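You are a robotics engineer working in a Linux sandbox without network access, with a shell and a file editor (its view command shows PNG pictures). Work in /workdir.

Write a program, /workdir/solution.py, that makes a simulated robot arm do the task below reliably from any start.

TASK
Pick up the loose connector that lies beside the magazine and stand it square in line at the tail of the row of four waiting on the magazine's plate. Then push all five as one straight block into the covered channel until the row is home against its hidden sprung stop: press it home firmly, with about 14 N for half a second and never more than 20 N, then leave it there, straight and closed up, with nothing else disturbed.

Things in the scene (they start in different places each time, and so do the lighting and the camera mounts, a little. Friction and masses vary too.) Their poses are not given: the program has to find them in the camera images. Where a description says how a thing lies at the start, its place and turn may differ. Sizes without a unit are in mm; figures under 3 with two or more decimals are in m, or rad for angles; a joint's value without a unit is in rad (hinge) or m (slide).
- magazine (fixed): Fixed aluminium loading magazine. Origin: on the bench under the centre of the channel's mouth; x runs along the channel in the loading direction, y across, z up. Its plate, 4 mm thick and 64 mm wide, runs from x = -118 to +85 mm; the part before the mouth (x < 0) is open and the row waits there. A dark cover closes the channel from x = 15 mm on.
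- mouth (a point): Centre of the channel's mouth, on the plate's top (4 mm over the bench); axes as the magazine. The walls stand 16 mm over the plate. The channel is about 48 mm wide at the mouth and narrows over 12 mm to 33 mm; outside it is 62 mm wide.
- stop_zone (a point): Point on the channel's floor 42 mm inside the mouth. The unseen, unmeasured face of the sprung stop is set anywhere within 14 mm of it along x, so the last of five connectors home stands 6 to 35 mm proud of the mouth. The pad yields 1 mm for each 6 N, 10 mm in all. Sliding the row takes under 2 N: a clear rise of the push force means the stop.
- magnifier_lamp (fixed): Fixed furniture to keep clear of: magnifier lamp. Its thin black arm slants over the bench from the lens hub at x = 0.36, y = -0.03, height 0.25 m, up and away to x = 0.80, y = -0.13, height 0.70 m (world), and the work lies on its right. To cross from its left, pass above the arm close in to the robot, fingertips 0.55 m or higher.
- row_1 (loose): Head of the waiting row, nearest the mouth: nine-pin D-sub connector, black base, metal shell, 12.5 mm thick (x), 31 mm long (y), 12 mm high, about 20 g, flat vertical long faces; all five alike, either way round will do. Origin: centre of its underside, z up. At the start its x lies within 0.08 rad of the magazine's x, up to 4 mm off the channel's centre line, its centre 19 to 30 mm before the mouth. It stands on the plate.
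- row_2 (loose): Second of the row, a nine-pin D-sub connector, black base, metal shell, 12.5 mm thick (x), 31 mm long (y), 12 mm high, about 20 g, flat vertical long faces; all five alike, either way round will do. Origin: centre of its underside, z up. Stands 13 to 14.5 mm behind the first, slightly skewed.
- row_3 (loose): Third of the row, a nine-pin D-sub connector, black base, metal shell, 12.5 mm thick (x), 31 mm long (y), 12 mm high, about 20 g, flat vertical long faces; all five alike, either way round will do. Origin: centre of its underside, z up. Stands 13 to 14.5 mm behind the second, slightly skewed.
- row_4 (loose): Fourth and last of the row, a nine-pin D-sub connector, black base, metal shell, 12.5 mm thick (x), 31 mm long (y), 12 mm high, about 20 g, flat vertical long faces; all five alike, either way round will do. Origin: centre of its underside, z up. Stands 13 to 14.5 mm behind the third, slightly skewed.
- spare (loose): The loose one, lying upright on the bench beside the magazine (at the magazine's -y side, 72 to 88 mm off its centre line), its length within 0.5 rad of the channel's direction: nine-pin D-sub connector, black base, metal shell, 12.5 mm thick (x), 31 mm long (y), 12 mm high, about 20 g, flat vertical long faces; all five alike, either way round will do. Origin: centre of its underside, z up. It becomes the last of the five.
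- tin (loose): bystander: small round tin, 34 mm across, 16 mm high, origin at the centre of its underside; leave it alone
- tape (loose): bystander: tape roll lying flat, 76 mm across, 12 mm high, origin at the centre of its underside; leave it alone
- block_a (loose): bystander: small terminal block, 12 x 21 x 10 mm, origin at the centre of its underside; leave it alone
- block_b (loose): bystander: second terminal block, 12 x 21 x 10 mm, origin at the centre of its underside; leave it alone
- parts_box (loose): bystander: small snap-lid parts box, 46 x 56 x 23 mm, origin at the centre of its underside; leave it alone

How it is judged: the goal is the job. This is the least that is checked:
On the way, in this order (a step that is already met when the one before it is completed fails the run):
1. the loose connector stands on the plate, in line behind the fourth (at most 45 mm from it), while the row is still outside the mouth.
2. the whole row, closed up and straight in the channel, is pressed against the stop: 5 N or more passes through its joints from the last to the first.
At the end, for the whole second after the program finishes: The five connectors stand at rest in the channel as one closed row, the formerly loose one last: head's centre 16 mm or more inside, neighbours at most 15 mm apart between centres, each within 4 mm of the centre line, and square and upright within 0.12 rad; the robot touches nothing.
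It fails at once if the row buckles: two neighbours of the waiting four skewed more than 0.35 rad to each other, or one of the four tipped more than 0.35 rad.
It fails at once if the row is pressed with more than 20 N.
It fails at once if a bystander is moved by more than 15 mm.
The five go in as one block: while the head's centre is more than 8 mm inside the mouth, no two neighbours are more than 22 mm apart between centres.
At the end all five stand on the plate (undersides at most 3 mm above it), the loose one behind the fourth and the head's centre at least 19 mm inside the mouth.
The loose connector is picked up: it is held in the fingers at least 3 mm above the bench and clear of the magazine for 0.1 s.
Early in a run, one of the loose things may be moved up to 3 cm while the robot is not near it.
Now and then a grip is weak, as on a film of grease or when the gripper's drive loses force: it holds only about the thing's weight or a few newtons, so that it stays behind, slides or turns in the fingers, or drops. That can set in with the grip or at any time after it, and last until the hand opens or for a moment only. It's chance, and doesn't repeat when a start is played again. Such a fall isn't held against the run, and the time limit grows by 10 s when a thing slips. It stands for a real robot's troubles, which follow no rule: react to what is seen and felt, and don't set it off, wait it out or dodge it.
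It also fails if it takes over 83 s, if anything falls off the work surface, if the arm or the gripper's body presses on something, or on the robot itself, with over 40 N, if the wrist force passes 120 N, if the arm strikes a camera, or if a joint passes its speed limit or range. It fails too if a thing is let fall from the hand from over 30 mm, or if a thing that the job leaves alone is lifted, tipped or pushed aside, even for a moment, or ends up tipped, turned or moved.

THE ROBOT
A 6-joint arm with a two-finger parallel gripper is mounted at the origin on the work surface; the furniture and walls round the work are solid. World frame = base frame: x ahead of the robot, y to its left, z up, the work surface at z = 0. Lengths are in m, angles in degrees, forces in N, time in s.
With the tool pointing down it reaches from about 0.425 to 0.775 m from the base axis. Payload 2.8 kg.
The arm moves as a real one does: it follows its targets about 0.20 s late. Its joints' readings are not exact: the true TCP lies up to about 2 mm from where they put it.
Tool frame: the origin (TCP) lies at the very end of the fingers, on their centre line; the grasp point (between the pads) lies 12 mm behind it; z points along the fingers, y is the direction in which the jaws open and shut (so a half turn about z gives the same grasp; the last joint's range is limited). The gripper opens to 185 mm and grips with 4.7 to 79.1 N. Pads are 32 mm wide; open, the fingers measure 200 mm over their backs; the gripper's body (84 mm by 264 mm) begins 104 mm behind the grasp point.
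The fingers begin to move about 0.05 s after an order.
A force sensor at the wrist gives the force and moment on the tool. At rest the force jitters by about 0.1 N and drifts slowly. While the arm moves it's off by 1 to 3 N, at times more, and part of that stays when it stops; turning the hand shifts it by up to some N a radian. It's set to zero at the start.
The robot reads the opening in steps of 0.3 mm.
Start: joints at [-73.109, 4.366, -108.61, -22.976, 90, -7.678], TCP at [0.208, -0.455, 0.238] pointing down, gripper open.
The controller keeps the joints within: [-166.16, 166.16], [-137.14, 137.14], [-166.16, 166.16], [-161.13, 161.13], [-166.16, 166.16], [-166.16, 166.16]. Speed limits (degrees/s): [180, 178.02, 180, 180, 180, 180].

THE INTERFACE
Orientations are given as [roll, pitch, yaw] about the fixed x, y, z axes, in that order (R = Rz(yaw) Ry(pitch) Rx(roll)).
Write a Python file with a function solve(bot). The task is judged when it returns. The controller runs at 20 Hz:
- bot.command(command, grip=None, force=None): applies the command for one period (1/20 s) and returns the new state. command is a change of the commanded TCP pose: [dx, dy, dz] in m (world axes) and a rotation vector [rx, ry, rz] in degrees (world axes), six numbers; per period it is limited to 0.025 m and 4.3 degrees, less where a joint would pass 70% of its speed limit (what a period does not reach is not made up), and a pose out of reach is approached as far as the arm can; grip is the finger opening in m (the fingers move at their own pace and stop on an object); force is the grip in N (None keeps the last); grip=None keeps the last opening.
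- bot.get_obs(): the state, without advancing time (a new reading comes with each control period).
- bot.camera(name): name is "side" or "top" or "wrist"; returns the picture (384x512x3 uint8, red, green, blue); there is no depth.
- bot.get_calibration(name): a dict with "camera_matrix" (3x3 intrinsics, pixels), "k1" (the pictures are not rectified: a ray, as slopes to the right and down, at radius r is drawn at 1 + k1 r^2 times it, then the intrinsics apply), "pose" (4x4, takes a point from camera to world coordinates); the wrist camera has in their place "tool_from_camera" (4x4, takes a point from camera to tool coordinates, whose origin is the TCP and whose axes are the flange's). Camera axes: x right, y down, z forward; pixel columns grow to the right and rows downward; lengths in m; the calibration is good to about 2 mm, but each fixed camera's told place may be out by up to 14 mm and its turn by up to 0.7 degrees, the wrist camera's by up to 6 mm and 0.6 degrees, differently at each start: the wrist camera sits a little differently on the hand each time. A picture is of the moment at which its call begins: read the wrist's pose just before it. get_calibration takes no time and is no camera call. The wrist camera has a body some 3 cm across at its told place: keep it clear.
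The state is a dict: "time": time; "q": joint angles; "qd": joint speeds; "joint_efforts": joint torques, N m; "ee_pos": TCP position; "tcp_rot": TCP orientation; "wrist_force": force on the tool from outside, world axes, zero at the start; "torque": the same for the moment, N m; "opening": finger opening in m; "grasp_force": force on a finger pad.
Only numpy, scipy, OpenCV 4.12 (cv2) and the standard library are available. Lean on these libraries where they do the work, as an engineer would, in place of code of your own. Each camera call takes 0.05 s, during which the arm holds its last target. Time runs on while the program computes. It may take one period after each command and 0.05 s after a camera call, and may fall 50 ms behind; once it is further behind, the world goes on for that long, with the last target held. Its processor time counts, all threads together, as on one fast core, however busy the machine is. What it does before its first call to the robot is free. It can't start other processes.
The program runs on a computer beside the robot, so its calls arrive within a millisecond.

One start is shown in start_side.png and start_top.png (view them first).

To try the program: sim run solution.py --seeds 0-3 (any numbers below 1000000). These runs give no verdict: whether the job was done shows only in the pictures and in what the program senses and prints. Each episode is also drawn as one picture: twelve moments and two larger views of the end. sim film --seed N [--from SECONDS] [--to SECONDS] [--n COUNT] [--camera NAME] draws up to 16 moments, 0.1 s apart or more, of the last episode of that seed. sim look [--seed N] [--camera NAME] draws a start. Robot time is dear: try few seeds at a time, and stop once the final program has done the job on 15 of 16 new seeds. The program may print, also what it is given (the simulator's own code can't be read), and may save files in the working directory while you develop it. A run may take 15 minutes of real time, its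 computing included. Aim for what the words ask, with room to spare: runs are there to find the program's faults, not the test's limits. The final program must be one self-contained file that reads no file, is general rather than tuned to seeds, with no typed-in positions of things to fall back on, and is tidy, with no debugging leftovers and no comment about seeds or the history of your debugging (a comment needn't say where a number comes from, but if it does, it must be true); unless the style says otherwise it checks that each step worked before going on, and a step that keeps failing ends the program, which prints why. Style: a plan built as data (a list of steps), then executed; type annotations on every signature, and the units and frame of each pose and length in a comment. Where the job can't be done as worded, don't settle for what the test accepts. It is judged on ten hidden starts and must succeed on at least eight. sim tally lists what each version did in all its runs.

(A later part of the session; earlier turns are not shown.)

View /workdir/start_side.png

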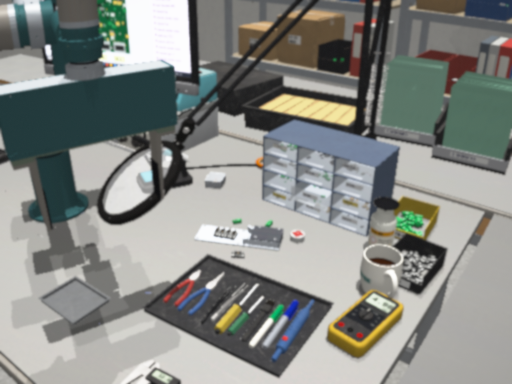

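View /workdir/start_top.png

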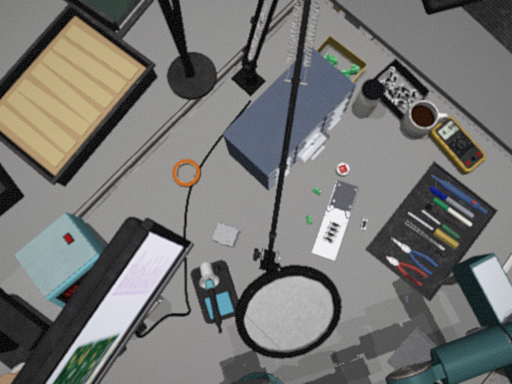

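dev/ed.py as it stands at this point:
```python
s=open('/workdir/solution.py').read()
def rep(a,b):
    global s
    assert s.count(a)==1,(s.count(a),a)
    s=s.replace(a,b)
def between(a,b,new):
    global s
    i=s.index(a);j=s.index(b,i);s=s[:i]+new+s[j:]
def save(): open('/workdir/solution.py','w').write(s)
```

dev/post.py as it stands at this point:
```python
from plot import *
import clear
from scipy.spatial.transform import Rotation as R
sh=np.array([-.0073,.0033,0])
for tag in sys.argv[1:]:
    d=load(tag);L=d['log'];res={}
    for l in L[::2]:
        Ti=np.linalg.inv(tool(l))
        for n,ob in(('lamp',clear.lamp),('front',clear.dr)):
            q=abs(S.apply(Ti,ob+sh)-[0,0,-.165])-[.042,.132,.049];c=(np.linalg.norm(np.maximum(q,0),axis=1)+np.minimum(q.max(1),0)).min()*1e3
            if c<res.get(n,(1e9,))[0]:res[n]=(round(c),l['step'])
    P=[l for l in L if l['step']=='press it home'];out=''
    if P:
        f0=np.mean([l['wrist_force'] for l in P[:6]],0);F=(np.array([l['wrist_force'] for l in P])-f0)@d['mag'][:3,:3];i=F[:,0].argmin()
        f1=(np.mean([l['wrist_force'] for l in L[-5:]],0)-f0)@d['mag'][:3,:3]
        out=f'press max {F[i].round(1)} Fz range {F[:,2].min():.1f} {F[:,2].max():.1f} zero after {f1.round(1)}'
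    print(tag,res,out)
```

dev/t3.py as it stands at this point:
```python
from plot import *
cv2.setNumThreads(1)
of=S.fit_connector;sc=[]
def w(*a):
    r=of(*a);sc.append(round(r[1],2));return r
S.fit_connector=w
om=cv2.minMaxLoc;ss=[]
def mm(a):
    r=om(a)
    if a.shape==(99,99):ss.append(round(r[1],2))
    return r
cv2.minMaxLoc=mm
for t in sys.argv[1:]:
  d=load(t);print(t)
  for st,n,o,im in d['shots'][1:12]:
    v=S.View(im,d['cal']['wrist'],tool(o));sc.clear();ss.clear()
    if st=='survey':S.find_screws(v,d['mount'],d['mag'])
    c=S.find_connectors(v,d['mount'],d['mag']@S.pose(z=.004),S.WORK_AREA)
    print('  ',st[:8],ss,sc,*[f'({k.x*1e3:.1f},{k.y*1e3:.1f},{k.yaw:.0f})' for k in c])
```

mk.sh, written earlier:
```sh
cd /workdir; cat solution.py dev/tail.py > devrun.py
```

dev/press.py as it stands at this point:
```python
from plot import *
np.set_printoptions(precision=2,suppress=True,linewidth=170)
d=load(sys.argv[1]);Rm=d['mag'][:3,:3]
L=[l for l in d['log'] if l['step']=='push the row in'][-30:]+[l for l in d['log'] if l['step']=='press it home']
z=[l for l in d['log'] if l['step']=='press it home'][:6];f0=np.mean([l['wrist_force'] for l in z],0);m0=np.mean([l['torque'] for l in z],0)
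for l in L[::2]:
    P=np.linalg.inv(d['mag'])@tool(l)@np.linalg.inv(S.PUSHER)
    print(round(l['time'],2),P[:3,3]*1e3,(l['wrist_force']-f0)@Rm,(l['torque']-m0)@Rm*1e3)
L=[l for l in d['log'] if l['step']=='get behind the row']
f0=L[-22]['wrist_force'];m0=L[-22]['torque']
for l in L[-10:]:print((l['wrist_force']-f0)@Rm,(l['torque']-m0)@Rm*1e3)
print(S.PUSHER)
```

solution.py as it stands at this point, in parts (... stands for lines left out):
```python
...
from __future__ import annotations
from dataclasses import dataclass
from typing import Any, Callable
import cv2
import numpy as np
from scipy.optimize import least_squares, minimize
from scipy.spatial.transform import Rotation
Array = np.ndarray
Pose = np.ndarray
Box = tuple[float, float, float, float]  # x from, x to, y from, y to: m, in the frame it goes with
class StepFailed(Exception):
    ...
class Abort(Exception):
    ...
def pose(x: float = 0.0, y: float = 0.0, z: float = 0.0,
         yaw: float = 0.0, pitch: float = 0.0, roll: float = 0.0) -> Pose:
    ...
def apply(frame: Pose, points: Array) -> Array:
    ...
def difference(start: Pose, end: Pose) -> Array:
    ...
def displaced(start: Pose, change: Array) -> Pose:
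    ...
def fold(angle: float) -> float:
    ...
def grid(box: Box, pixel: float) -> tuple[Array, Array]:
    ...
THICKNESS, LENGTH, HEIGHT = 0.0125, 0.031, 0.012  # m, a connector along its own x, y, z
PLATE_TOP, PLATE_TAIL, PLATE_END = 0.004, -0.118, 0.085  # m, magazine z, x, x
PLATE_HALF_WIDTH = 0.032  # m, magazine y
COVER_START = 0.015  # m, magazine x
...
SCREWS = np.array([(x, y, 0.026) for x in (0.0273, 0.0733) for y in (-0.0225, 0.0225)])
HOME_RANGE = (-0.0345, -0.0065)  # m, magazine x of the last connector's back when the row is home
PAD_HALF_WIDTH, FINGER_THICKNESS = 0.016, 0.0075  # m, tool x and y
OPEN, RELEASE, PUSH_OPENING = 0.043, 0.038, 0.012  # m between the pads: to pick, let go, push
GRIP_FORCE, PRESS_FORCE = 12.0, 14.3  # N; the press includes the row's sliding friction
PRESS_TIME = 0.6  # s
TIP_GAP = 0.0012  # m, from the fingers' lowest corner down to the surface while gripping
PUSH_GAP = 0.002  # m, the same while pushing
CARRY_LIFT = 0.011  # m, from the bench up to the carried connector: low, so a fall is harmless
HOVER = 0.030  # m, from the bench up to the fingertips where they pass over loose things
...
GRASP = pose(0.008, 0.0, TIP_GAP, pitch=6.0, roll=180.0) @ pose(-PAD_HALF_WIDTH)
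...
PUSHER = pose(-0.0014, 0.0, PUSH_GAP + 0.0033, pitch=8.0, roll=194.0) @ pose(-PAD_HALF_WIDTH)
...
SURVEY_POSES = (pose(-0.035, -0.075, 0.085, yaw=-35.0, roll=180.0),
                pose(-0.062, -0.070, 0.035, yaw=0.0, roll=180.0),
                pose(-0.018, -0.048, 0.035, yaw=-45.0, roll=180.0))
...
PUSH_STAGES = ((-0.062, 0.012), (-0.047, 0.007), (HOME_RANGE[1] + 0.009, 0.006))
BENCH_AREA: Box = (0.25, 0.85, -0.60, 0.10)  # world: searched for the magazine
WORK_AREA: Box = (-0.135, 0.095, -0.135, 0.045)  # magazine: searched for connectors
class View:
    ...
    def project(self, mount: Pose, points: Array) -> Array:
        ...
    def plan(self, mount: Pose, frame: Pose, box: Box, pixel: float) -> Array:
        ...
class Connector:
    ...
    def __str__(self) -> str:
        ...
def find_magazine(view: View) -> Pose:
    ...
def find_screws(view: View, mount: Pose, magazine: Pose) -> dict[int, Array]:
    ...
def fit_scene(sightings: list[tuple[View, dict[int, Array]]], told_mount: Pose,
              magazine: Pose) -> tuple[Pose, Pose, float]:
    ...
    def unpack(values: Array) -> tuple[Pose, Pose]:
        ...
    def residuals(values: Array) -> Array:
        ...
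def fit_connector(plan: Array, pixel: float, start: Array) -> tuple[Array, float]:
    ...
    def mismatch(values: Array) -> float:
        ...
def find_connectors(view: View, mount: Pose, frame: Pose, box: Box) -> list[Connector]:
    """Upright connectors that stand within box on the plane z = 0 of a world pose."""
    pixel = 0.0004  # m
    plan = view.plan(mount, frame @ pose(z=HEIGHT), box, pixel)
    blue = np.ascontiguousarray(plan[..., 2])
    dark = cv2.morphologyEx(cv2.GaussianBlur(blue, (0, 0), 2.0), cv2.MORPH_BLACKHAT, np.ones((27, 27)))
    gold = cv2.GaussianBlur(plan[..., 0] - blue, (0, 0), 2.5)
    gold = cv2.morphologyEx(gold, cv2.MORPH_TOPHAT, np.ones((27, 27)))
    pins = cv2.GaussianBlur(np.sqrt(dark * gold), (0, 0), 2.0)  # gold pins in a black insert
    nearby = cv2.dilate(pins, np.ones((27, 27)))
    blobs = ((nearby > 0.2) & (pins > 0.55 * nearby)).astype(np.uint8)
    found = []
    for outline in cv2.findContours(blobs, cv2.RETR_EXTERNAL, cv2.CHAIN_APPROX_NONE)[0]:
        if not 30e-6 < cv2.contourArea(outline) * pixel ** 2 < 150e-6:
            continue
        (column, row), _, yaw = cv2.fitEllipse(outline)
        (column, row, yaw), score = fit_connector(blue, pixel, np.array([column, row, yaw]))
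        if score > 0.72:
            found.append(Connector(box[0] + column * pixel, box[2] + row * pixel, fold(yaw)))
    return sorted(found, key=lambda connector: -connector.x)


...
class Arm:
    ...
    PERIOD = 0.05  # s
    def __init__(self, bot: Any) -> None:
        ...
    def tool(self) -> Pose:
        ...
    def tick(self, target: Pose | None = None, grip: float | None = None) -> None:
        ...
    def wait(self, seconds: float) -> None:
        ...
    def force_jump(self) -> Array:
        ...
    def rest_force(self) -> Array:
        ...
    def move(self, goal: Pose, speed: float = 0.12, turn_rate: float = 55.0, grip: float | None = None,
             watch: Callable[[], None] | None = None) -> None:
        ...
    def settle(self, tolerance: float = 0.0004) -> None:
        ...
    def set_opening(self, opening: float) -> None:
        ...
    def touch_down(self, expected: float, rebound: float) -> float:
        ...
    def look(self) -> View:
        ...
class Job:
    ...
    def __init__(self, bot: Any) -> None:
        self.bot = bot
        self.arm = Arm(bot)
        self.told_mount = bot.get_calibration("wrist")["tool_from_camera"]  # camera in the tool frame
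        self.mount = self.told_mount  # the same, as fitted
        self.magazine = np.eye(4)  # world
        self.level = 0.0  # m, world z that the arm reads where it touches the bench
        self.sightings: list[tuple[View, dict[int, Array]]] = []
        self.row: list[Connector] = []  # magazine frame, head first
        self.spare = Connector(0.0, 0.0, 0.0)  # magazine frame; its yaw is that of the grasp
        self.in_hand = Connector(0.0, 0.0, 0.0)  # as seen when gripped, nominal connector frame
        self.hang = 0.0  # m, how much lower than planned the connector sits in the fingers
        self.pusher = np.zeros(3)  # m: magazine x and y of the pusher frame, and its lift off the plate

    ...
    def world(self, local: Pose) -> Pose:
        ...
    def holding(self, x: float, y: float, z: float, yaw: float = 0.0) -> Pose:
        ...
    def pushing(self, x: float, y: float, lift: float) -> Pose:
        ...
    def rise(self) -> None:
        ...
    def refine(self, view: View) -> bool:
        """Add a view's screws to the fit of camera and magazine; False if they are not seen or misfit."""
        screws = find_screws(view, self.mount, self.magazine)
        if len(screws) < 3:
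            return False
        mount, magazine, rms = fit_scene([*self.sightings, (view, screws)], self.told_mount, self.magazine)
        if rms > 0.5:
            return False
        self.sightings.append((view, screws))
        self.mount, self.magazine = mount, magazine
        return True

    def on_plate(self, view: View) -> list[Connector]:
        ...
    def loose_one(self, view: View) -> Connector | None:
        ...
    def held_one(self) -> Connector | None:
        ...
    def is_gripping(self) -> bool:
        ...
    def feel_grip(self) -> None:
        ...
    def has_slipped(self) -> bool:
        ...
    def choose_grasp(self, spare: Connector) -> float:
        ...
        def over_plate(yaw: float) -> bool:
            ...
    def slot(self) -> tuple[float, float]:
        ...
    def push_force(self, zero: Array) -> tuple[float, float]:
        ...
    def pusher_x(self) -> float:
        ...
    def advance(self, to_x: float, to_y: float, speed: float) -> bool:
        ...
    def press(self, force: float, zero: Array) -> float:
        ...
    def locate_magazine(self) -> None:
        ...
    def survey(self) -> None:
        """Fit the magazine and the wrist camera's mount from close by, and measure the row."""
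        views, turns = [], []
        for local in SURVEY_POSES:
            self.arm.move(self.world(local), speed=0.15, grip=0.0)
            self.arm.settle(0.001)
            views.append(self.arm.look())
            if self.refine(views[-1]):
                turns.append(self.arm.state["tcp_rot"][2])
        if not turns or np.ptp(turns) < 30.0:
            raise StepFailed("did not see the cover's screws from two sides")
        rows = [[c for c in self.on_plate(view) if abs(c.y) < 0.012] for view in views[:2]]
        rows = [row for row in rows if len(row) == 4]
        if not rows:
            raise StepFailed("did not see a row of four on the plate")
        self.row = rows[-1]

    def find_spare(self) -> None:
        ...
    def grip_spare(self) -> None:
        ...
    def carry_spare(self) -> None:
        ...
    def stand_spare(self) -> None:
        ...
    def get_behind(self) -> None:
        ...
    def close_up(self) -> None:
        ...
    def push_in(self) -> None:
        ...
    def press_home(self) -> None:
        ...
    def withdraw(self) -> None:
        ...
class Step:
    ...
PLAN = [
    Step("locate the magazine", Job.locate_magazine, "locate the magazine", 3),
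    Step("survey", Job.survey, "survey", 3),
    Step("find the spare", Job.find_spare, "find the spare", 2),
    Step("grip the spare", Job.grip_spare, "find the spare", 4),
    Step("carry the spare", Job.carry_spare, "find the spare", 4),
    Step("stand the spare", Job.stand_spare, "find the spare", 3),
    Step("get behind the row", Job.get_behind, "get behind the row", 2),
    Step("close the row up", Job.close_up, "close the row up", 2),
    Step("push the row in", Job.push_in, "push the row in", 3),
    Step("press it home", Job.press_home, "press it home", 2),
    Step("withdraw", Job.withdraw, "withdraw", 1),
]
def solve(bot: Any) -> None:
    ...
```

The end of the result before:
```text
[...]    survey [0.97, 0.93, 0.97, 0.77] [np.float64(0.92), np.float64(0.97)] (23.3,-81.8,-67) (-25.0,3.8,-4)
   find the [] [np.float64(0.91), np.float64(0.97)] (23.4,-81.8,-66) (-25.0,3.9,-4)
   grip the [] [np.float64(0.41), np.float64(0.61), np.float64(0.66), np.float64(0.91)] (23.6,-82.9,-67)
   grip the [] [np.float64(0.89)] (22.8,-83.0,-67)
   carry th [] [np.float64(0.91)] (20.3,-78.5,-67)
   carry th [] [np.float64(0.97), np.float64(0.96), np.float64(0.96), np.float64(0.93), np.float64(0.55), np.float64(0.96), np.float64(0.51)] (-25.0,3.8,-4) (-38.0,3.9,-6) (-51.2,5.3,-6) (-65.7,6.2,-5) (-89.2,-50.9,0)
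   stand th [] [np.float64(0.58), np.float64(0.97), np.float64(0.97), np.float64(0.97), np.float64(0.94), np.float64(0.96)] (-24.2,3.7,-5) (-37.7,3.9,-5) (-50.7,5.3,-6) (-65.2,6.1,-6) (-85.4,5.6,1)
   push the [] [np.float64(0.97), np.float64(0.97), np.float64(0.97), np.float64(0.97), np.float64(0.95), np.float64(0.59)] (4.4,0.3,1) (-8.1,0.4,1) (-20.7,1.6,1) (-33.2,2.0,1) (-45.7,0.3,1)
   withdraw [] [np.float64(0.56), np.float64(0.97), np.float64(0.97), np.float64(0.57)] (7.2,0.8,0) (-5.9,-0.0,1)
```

```bash
cd /workdir/dev; python3 - <<'E'
from ed import *
rep("score > 0.72","score > 0.76")
rep("if len(screws) < 3:","if len(screws) < (2 if self.sightings else 3):")
rep("""        views, turns = [], []
        for local in SURVEY_POSES:
            self.arm.move(self.world(local), speed""","""        shift = pose(x=0.009 * self.surveys)  # a repeat casts the hand's shadow elsewhere
        self.surveys += 1
        views, turns = [], []
        for local in SURVEY_POSES:
            self.arm.move(self.world(shift @ local), speed""")
rep("        self.row: list[Connector] = []","        self.surveys = 0\n        self.row: list[Connector] = []")
save()
E
sh mk.sh; cd ..; sim run devrun.py --seeds 1,18,20
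```

```text
seed 1: ran (50.89 s, 3.49 s of it while the program computed)
  peaks (forces smoothed over 0.04 s; joint_speed as a share of its limit): {'wrist_N': 15.41, 'joint_speed': 0.46}
  printed:
    [7.0] survey: mag [  0.477  -0.196 -11.109] row (-25.1 mm, -3.4 mm, -0.1 deg) (-39.1 mm, -3.0 mm, 0.4 deg) (-53.7 mm, -3.1 mm, -1.4 deg) (-67.4 mm, -3.4 mm, 1.2 deg)
    [15.2] grip the spare: (42.0 mm, -76.2 mm, -102.8 deg) inhand (0.4 mm, -0.2 mm, 0.4 deg) level 0.1 open 30.3
    [24.9] stand the spare: (-24.3 mm, -3.5 mm, -0.0 deg) (-38.7 mm, -3.0 mm, 0.3 deg) (-53.0 mm, -3.3 mm, -0.9 deg) (-66.1 mm, -3.4 mm, 1.1 deg) (-85.8 mm, -3.5 mm, 0.7 deg)
    [29.6] get behind the row: level -0.4
    [42.2] push the row in: pusher [-26.4  -0.8   0. ]
    pressed with 14.0 N for 0.60 s
    row at the end: (4.9 mm, 0.4 mm, 0.2 deg) (-7.3 mm, 0.3 mm, -0.1 deg) (-20.5 mm, 3.5 mm, 2.3 deg)
    done: the row is home
    log 477_196
seed 18: ran (55.09 s, 5.19 s of it while the program computed)
  peaks (forces smoothed over 0.04 s; joint_speed as a share of its limit): {'wrist_N': 15.6, 'joint_speed': 0.45}
  printed:
    [7.6] survey: mag [  0.505  -0.159 -27.06 ] row (-25.4 mm, -2.8 mm, 2.4 deg) (-38.7 mm, -2.5 mm, 0.4 deg) (-52.1 mm, -2.3 mm, 1.6 deg) (-66.4 mm, -2.3 mm, -0.4 deg)
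    [15.4] grip the spare: (39.9 mm, -85.5 mm, -88.5 deg) inhand (0.6 mm, -0.2 mm, 0.4 deg) level 0.1 open 30.3
    [25.5] stand the spare: (-25.0 mm, -3.0 mm, 2.2 deg) (-38.2 mm, -2.6 mm, 0.6 deg) (-51.7 mm, -2.5 mm, 0.9 deg) (-66.4 mm, -2.3 mm, -0.9 deg) (-85.6 mm, -2.3 mm, -0.0 deg)
    [30.2] get behind the row: level -0.3
    [46.3] push the row in: pusher [-7.7  0.1  0. ]
    pressed with 13.9 N for 0.60 s
    row at the end: (10.7 mm, 0.5 mm, 0.2 deg) (-1.8 mm, 0.7 mm, 1.2 deg)
    done: the row is home
    log 505_159
seed 20: ran (52.2 s, 4.15 s of it while the program computed)
  peaks (forces smoothed over 0.04 s; joint_speed as a share of its limit): {'wrist_N': 15.9, 'joint_speed': 0.46}
  printed:
    [7.4] survey: mag [  0.568  -0.305 -18.952] row (-23.7 mm, 0.2 mm, -3.0 deg) (-37.4 mm, -0.2 mm, -0.5 deg) (-50.7 mm, -0.9 mm, -2.3 deg) (-64.5 mm, -0.1 mm, -3.5 deg)
    [16.0] grip the spare: (28.0 mm, -77.7 mm, -101.5 deg) inhand (0.3 mm, -0.4 mm, -0.2 deg) level 0.0 open 30.3
    [24.9] stand the spare: (-22.8 mm, 0.1 mm, -2.2 deg) (-36.9 mm, -0.2 mm, -0.9 deg) (-50.2 mm, -1.0 mm, -3.3 deg) (-64.0 mm, 0.2 mm, -3.4 deg) (-85.2 mm, 0.1 mm, -0.9 deg)
    [30.6] get behind the row: level -0.5
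    [44.0] push the row in: pusher [-23.2   0.4   0. ]
    pressed with 13.9 N for 0.60 s
    row at the end: (8.1 mm, -0.2 mm, 0.4 deg) (-4.5 mm, 0.9 mm, -0.1 deg) (-16.9 mm, 1.7 mm, 0.3 deg)
    done: the row is home
    log 568_305
seed 1 drawn, picture: /workdir/pics/film_9_1.png
seed 18 drawn, picture: /workdir/pics/film_9_18.png
seed 20 drawn, picture: /workdir/pics/film_9_20.png
3 run
```

```bash
cd /workdir/dev; python3 post.py 477_196 505_159 568_305; python3 t3.py 477_196 | tail -5; python3 - <<'E'
import re
s=open('press.py').read()
s=s[:s.index("L=[l for l in d['log'] if l['step']=='get behind")].replace("[-30:]+","[-40:]+").replace("if l['step']=='press it home']\nz","if l['step'] in('press it home','withdraw')]\nz")
open('press.py','w').write(s)
E
python3 press.py 477_196; python3 plot.py 477_196
```

View /workdir/m.png

View /workdir/m2.png

```text
477_196 {'lamp': (4, 'get behind the row'), 'front': (67, 'press it home')} press max [-14.4  -1.    5.6] Fz range -0.4 10.2 zero after [ 0.2 -0.2  0.1]
505_159 {'lamp': (24, 'get behind the row'), 'front': (9, 'press it home')} press max [-14.3  -0.7   6.3] Fz range -0.3 9.8 zero after [-0.1 -0.4 -0.1]
568_305 {'lamp': (123, 'get behind the row'), 'front': (11, 'grip the spare')} press max [-14.3   0.8   7.6] Fz range -0.3 11.7 zero after [-0.1  0.  -0.1]
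   carry th [] [np.float64(0.85), np.float64(0.89), np.float64(0.63), np.float64(0.75), np.float64(0.96)] (42.1,-73.2,77) (-54.0,-3.9,0) (-67.2,-3.9,1)
   carry th [] [np.float64(0.96), np.float64(0.95), np.float64(0.95), np.float64(0.96), np.float64(0.45), np.float64(0.96)] (-24.5,-3.3,0) (-38.5,-2.9,0) (-53.4,-3.2,-1) (-66.7,-3.3,1) (-89.1,-50.1,0)
   stand th [] [np.float64(0.97), np.float64(0.95), np.float64(0.96), np.float64(0.95), np.float64(0.93)] (-24.3,-3.5,0) (-38.7,-2.9,0) (-53.0,-3.2,-1) (-66.5,-3.5,1) (-85.8,-3.6,1)
   push the [] [np.float64(0.43), np.float64(0.9), np.float64(0.96), np.float64(0.95), np.float64(0.96), np.float64(0.96), np.float64(0.57), np.float64(0.55)] (-24.2,-3.6,0) (-37.6,-3.1,1) (-50.2,-3.2,1) (-63.1,-3.5,1) (-75.8,-1.3,2)
   push the [] [np.float64(0.52), np.float64(0.91), np.float64(0.96), np.float64(0.95), np.float64(0.96), np.float64(0.95)] (-6.4,-0.9,1) (-19.3,-0.4,1) (-31.5,-0.5,1) (-44.1,-0.9,1) (-57.2,1.4,2)
40.22 [-29.82  -0.83   3.58] [-0.4   0.18  0.12] [ 4.53 78.49 13.85]
40.32 [-29.22  -0.85   3.59] [-0.41 -0.03  0.17] [13.79 62.57 19.93]
40.42 [-28.61  -0.83   3.58] [-0.43  0.08  0.15] [13.64 63.86 27.28]
40.52 [-28.    -0.83   3.6 ] [-0.37  0.08 -0.07] [ 1.83 65.85 27.36]
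40.62 [-27.43  -0.84   3.57] [-0.21  0.03  0.02] [ 7.58 65.88 24.03]
40.72 [-26.83  -0.84   3.58] [-0.22  0.1   0.04] [11.29 85.21 27.75]
40.82 [-26.21  -0.84   3.6 ] [-0.3   0.06  0.17] [-3.4  69.81 20.77]
40.92 [-25.6   -0.84   3.61] [-0.2   0.14  0.12] [10.12 55.94 23.66]
41.02 [-25.04  -0.85   3.58] [-0.49  0.19  0.24] [14.71 99.72 24.91]
41.12 [-24.55  -0.79   3.51] [-1.19  0.21  1.09] [ 96.27 354.41  92.75]
41.22 [-24.09  -0.81   3.47] [-2.63  0.22  2.13] [205.66 729.63 182.86]
41.32 [-23.64  -0.81   3.42] [-4.57  0.47  3.81] [ 327.17 1173.28  281.47]
41.42 [-23.18  -0.79   3.37] [-6.55  0.41  5.59] [ 455.54 1650.67  390.08]
41.52 [-23.12  -0.82   3.36] [-6.47  0.54  5.63] [ 488.67 1636.55  380.91]
41.62 [-23.56  -0.62   3.12] [-4.46 -1.27  7.14] [ 178.97 1170.27  301.94]
41.72 [-24.41  -0.15   2.64] [-1.57 -0.39  2.53] [ 82.72 388.93 101.38]
41.82 [-25.24   0.26   2.39] [-0.2 -0.2  0.1] [-1.9  22.09  0.73]
41.92 [-25.76   0.52   2.68] [-0.22  0.06  0.08] [10.02  1.78  8.37]
42.02 [-25.87   0.51   3.13] [-0.11  0.12 -0.05] [ 5.23 -5.86  6.13]
42.12 [-26.04   0.06   3.38] [ 0.13 -0.19  0.05] [6.42 0.39 9.06]
42.22 [-26.14  -0.32   3.51] [-0.02  0.   -0.01] [-2.73 -7.47 -5.25]
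42.32 [-26.23  -0.58   3.57] [ 0.11 -0.02  0.06] [13.58  3.18 -3.5 ]
42.42 [-26.28  -0.7    3.58] [-0.07  0.02 -0.09] [-4.01 -4.33  3.01]
42.52 [-26.33  -0.75   3.59] [ 0.11 -0.01 -0.07] [-5.65 -0.65 13.14]
42.62 [-26.32  -0.78   3.6 ] [ 0.01 -0.03 -0.13] [-10.11 -10.97   4.21]
42.72 [-26.31  -0.77   3.6 ] [0.06 0.12 0.02] [ -0.91  -4.3  -13.63]
42.82 [-26.31  -0.78   3.61] [ 0.01  0.01 -0.04] [ 4.8   7.04 -1.32]
42.92 [-26.33  -0.79   3.59] [-0.03 -0.03 -0.06] [1.47 0.18 6.1 ]
43.02 [-26.3   -0.78   3.61] [-0.03  0.08  0.03] [-5.89  5.59 -0.5 ]
43.12 [-25.75  -1.05   3.9 ] [-0.47  0.1  -0.35] [ 9.47 22.02 12.74]
43.22 [-24.39  -1.72   4.67] [-0.92 -0.11  0.21] [-30.26 201.33  45.72]
43.32 [-24.1   -1.88   4.69] [-1.66  0.   -0.07] [ -4.61 352.41  85.22]
43.42 [-24.01  -1.93   4.25] [-2.07  0.12  1.63] [154.82 541.61 120.78]
43.52 [-23.69  -2.08   4.09] [-3.6   0.32  4.61] [438.72 955.88 223.88]
43.62 [-23.34  -2.     4.03] [-4.97 -0.54  6.37] [ 267.7  1352.64  320.49]
43.72 [-23.11  -1.92   4.05] [-5.59 -0.68  6.47] [ 248.37 1515.74  366.78]
43.82 [-23.02  -1.86   4.03] [-5.86 -0.79  5.81] [ 194.16 1569.16  380.25]
43.92 [-22.89  -1.83   4.09] [-6.06 -0.96  5.25] [ 137.34 1618.27  410.94]
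44.02 [-22.74  -1.78   4.12] [-6.54 -0.9   4.73] [  75.35 1683.85  415.05]
44.12 [-22.62  -1.71   4.14] [-6.94 -1.02  4.33] [  48.58 1757.23  441.75]
44.22 [-22.5   -1.67   4.16] [-7.3  -1.03  4.13] [  50.96 1868.43  456.11]
44.32 [-22.38  -1.63   4.15] [-7.85 -0.98  3.9 ] [  54.39 1995.37  486.82]
44.42 [-22.26  -1.58   4.14] [-8.52 -0.8   4.  ] [  62.76 2117.28  517.01]
44.52 [-22.11  -1.54   4.15] [-8.96 -0.87  4.06] [  42.74 2254.3   555.81]
44.62 [-21.94  -1.53   4.18] [-9.38 -1.01  3.96] [  31.95 2365.72  587.45]
44.72 [-21.85  -1.51   4.16] [-9.88 -0.99  3.63] [  24.74 2462.03  619.5 ]
44.82 [-21.75  -1.45   4.17] [-10.14  -1.21   3.53] [  10.77 2557.64  635.89]
44.92 [-21.65  -1.42   4.16] [-10.55  -1.14   3.44] [  -2.22 2646.91  660.81]
45.02 [-21.57  -1.4    4.18] [-10.75  -1.16   3.5 ] [ -24.3  2714.64  673.97]
45.12 [-21.49  -1.38   4.18] [-11.18  -1.12   3.24] [ -32.03 2770.43  698.09]
45.22 [-21.43  -1.34   4.17] [-11.49  -1.27   3.25] [ -54.32 2840.    704.23]
45.32 [-21.35  -1.33   4.19] [-11.63  -1.23   3.03] [ -59.56 2882.81  732.84]
45.42 [-21.27  -1.33   4.2 ] [-11.84  -1.2    3.39] [ -48.2  2979.78  752.31]
45.52 [-21.19  -1.32   4.19] [-12.33  -1.18   3.56] [ -12.59 3076.97  760.75]
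45.62 [-21.13  -1.31   4.16] [-12.74  -1.13   4.08] [  20.86 3182.71  790.18]
45.72 [-21.07  -1.31   4.15] [-12.97  -1.21   4.46] [  48.   3279.34  817.49]
45.82 [-21.03  -1.29   4.13] [-13.21  -1.24   4.84] [  64.68 3338.11  819.04]
45.92 [-20.99  -1.31   4.13] [-13.62  -1.     5.17] [  89.64 3405.48  843.5 ]
46.02 [-20.94  -1.29   4.13] [-13.83  -1.12   5.13] [ 106.86 3448.69  857.4 ]
46.12 [-20.9   -1.32   4.13] [-13.93  -1.13   5.29] [ 122.14 3511.71  864.46]
46.22 [-20.92  -1.3    4.11] [-14.12  -0.94   5.55] [ 114.01 3529.95  868.05]
46.32 [-20.9   -1.28   4.12] [-14.24  -1.05   5.49] [ 125.18 3551.52  878.76]
46.42 [-20.87  -1.31   4.12] [-14.35  -0.99   5.61] [ 123.42 3566.32  873.86]
46.52 [-20.87  -1.3    4.11] [-14.26  -1.06   5.69] [ 135.51 3576.21  882.66]
46.62 [-20.89  -1.29   4.12] [-14.22  -1.14   5.57] [ 135.86 3571.8   862.34]
46.72 [-20.89  -1.27   4.09] [-14.32  -1.17   5.62] [ 151.16 3573.63  891.13]
46.82 [-20.88  -1.31   4.12] [-14.3   -1.13   5.71] [ 135.83 3583.53  874.31]
46.92 [-20.88  -1.3    4.11] [-14.14  -1.11   5.77] [ 142.55 3568.42  873.83]
47.02 [-20.89  -1.3    4.1 ] [-14.03  -1.09   5.76] [ 125.65 3504.69  863.3 ]
47.12 [-21.16  -1.17   3.98] [-11.19  -2.79   8.54] [-132.3  2872.27  727.77]
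47.22 [-21.34  -1.08   3.87] [-11.09  -3.16  10.19] [ -98.6  2865.17  719.3 ]
47.32 [-21.76  -0.84   3.87] [-9.23 -2.64  7.84] [-139.75 2377.11  600.27]
47.42 [-22.16  -0.65   3.91] [-7.84 -2.74  6.47] [-173.38 2060.57  523.95]
47.52 [-22.69  -0.33   3.87] [-6.45 -2.    4.84] [-149.84 1667.02  434.5 ]
47.62 [-23.12  -0.11   3.84] [-4.4  -1.58  2.69] [-167.56 1153.18  292.51]
47.72 [-23.48   0.16   3.97] [-3.02 -0.85  0.42] [-172.23  795.37  194.7 ]
47.82 [-24.02   0.39   4.43] [-1.38 -0.36 -0.1 ] [-86.18 407.75 102.61]
47.92 [-24.31   0.05   5.09] [-0.71 -0.01 -0.08] [ -9.24 175.47  43.16]
48.02 [-24.65  -0.32   5.44] [0.06 0.19 0.02] [19.3  37.08 20.36]
48.12 [-24.99  -0.6    5.54] [ 0.09 -0.11  0.09] [-7.51  8.62 -4.69]
48.22 [-25.26  -0.74   5.54] [0.37 0.02 0.01] [-4.24 -7.61 11.95]
48.32 [-25.4   -0.82   5.52] [ 0.22 -0.01 -0.01] [-18.19  -0.98  -1.16]
48.42 [-25.6   -0.83   5.54] [ 0.23  0.04 -0.01] [ -2.92 -19.33   8.8 ]
48.52 [-26.57  -0.78   5.97] [ 0.39  0.1  -0.03] [-18.44 -18.85  -0.4 ]
48.62 [-28.6   -0.71   7.25] [ 0.13 -0.35 -0.4 ] [ -3.9  -13.23  -1.75]
48.72 [-31.52  -0.65   9.17] [ 0.07 -0.3  -0.24] [-7.1  -8.2  -6.88]
48.82 [-34.53  -0.63  11.31] [-0.09  0.09 -0.05] [10.01 12.15 14.74]
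48.92 [-37.03  -0.88  13.03] [ 0.03 -0.08  0.19] [-1.77 21.    8.37]
49.02 [-38.48  -1.13  13.89] [ 0.07 -0.25  0.03] [-0.69  1.51  3.55]
49.12 [-39.36  -1.08  13.94] [ 0.23 -0.16 -0.06] [-5.65 11.92 -1.33]
49.22 [-39.96  -0.93  13.74] [ 0.2  -0.09  0.01] [-12.     7.42   7.19]
```

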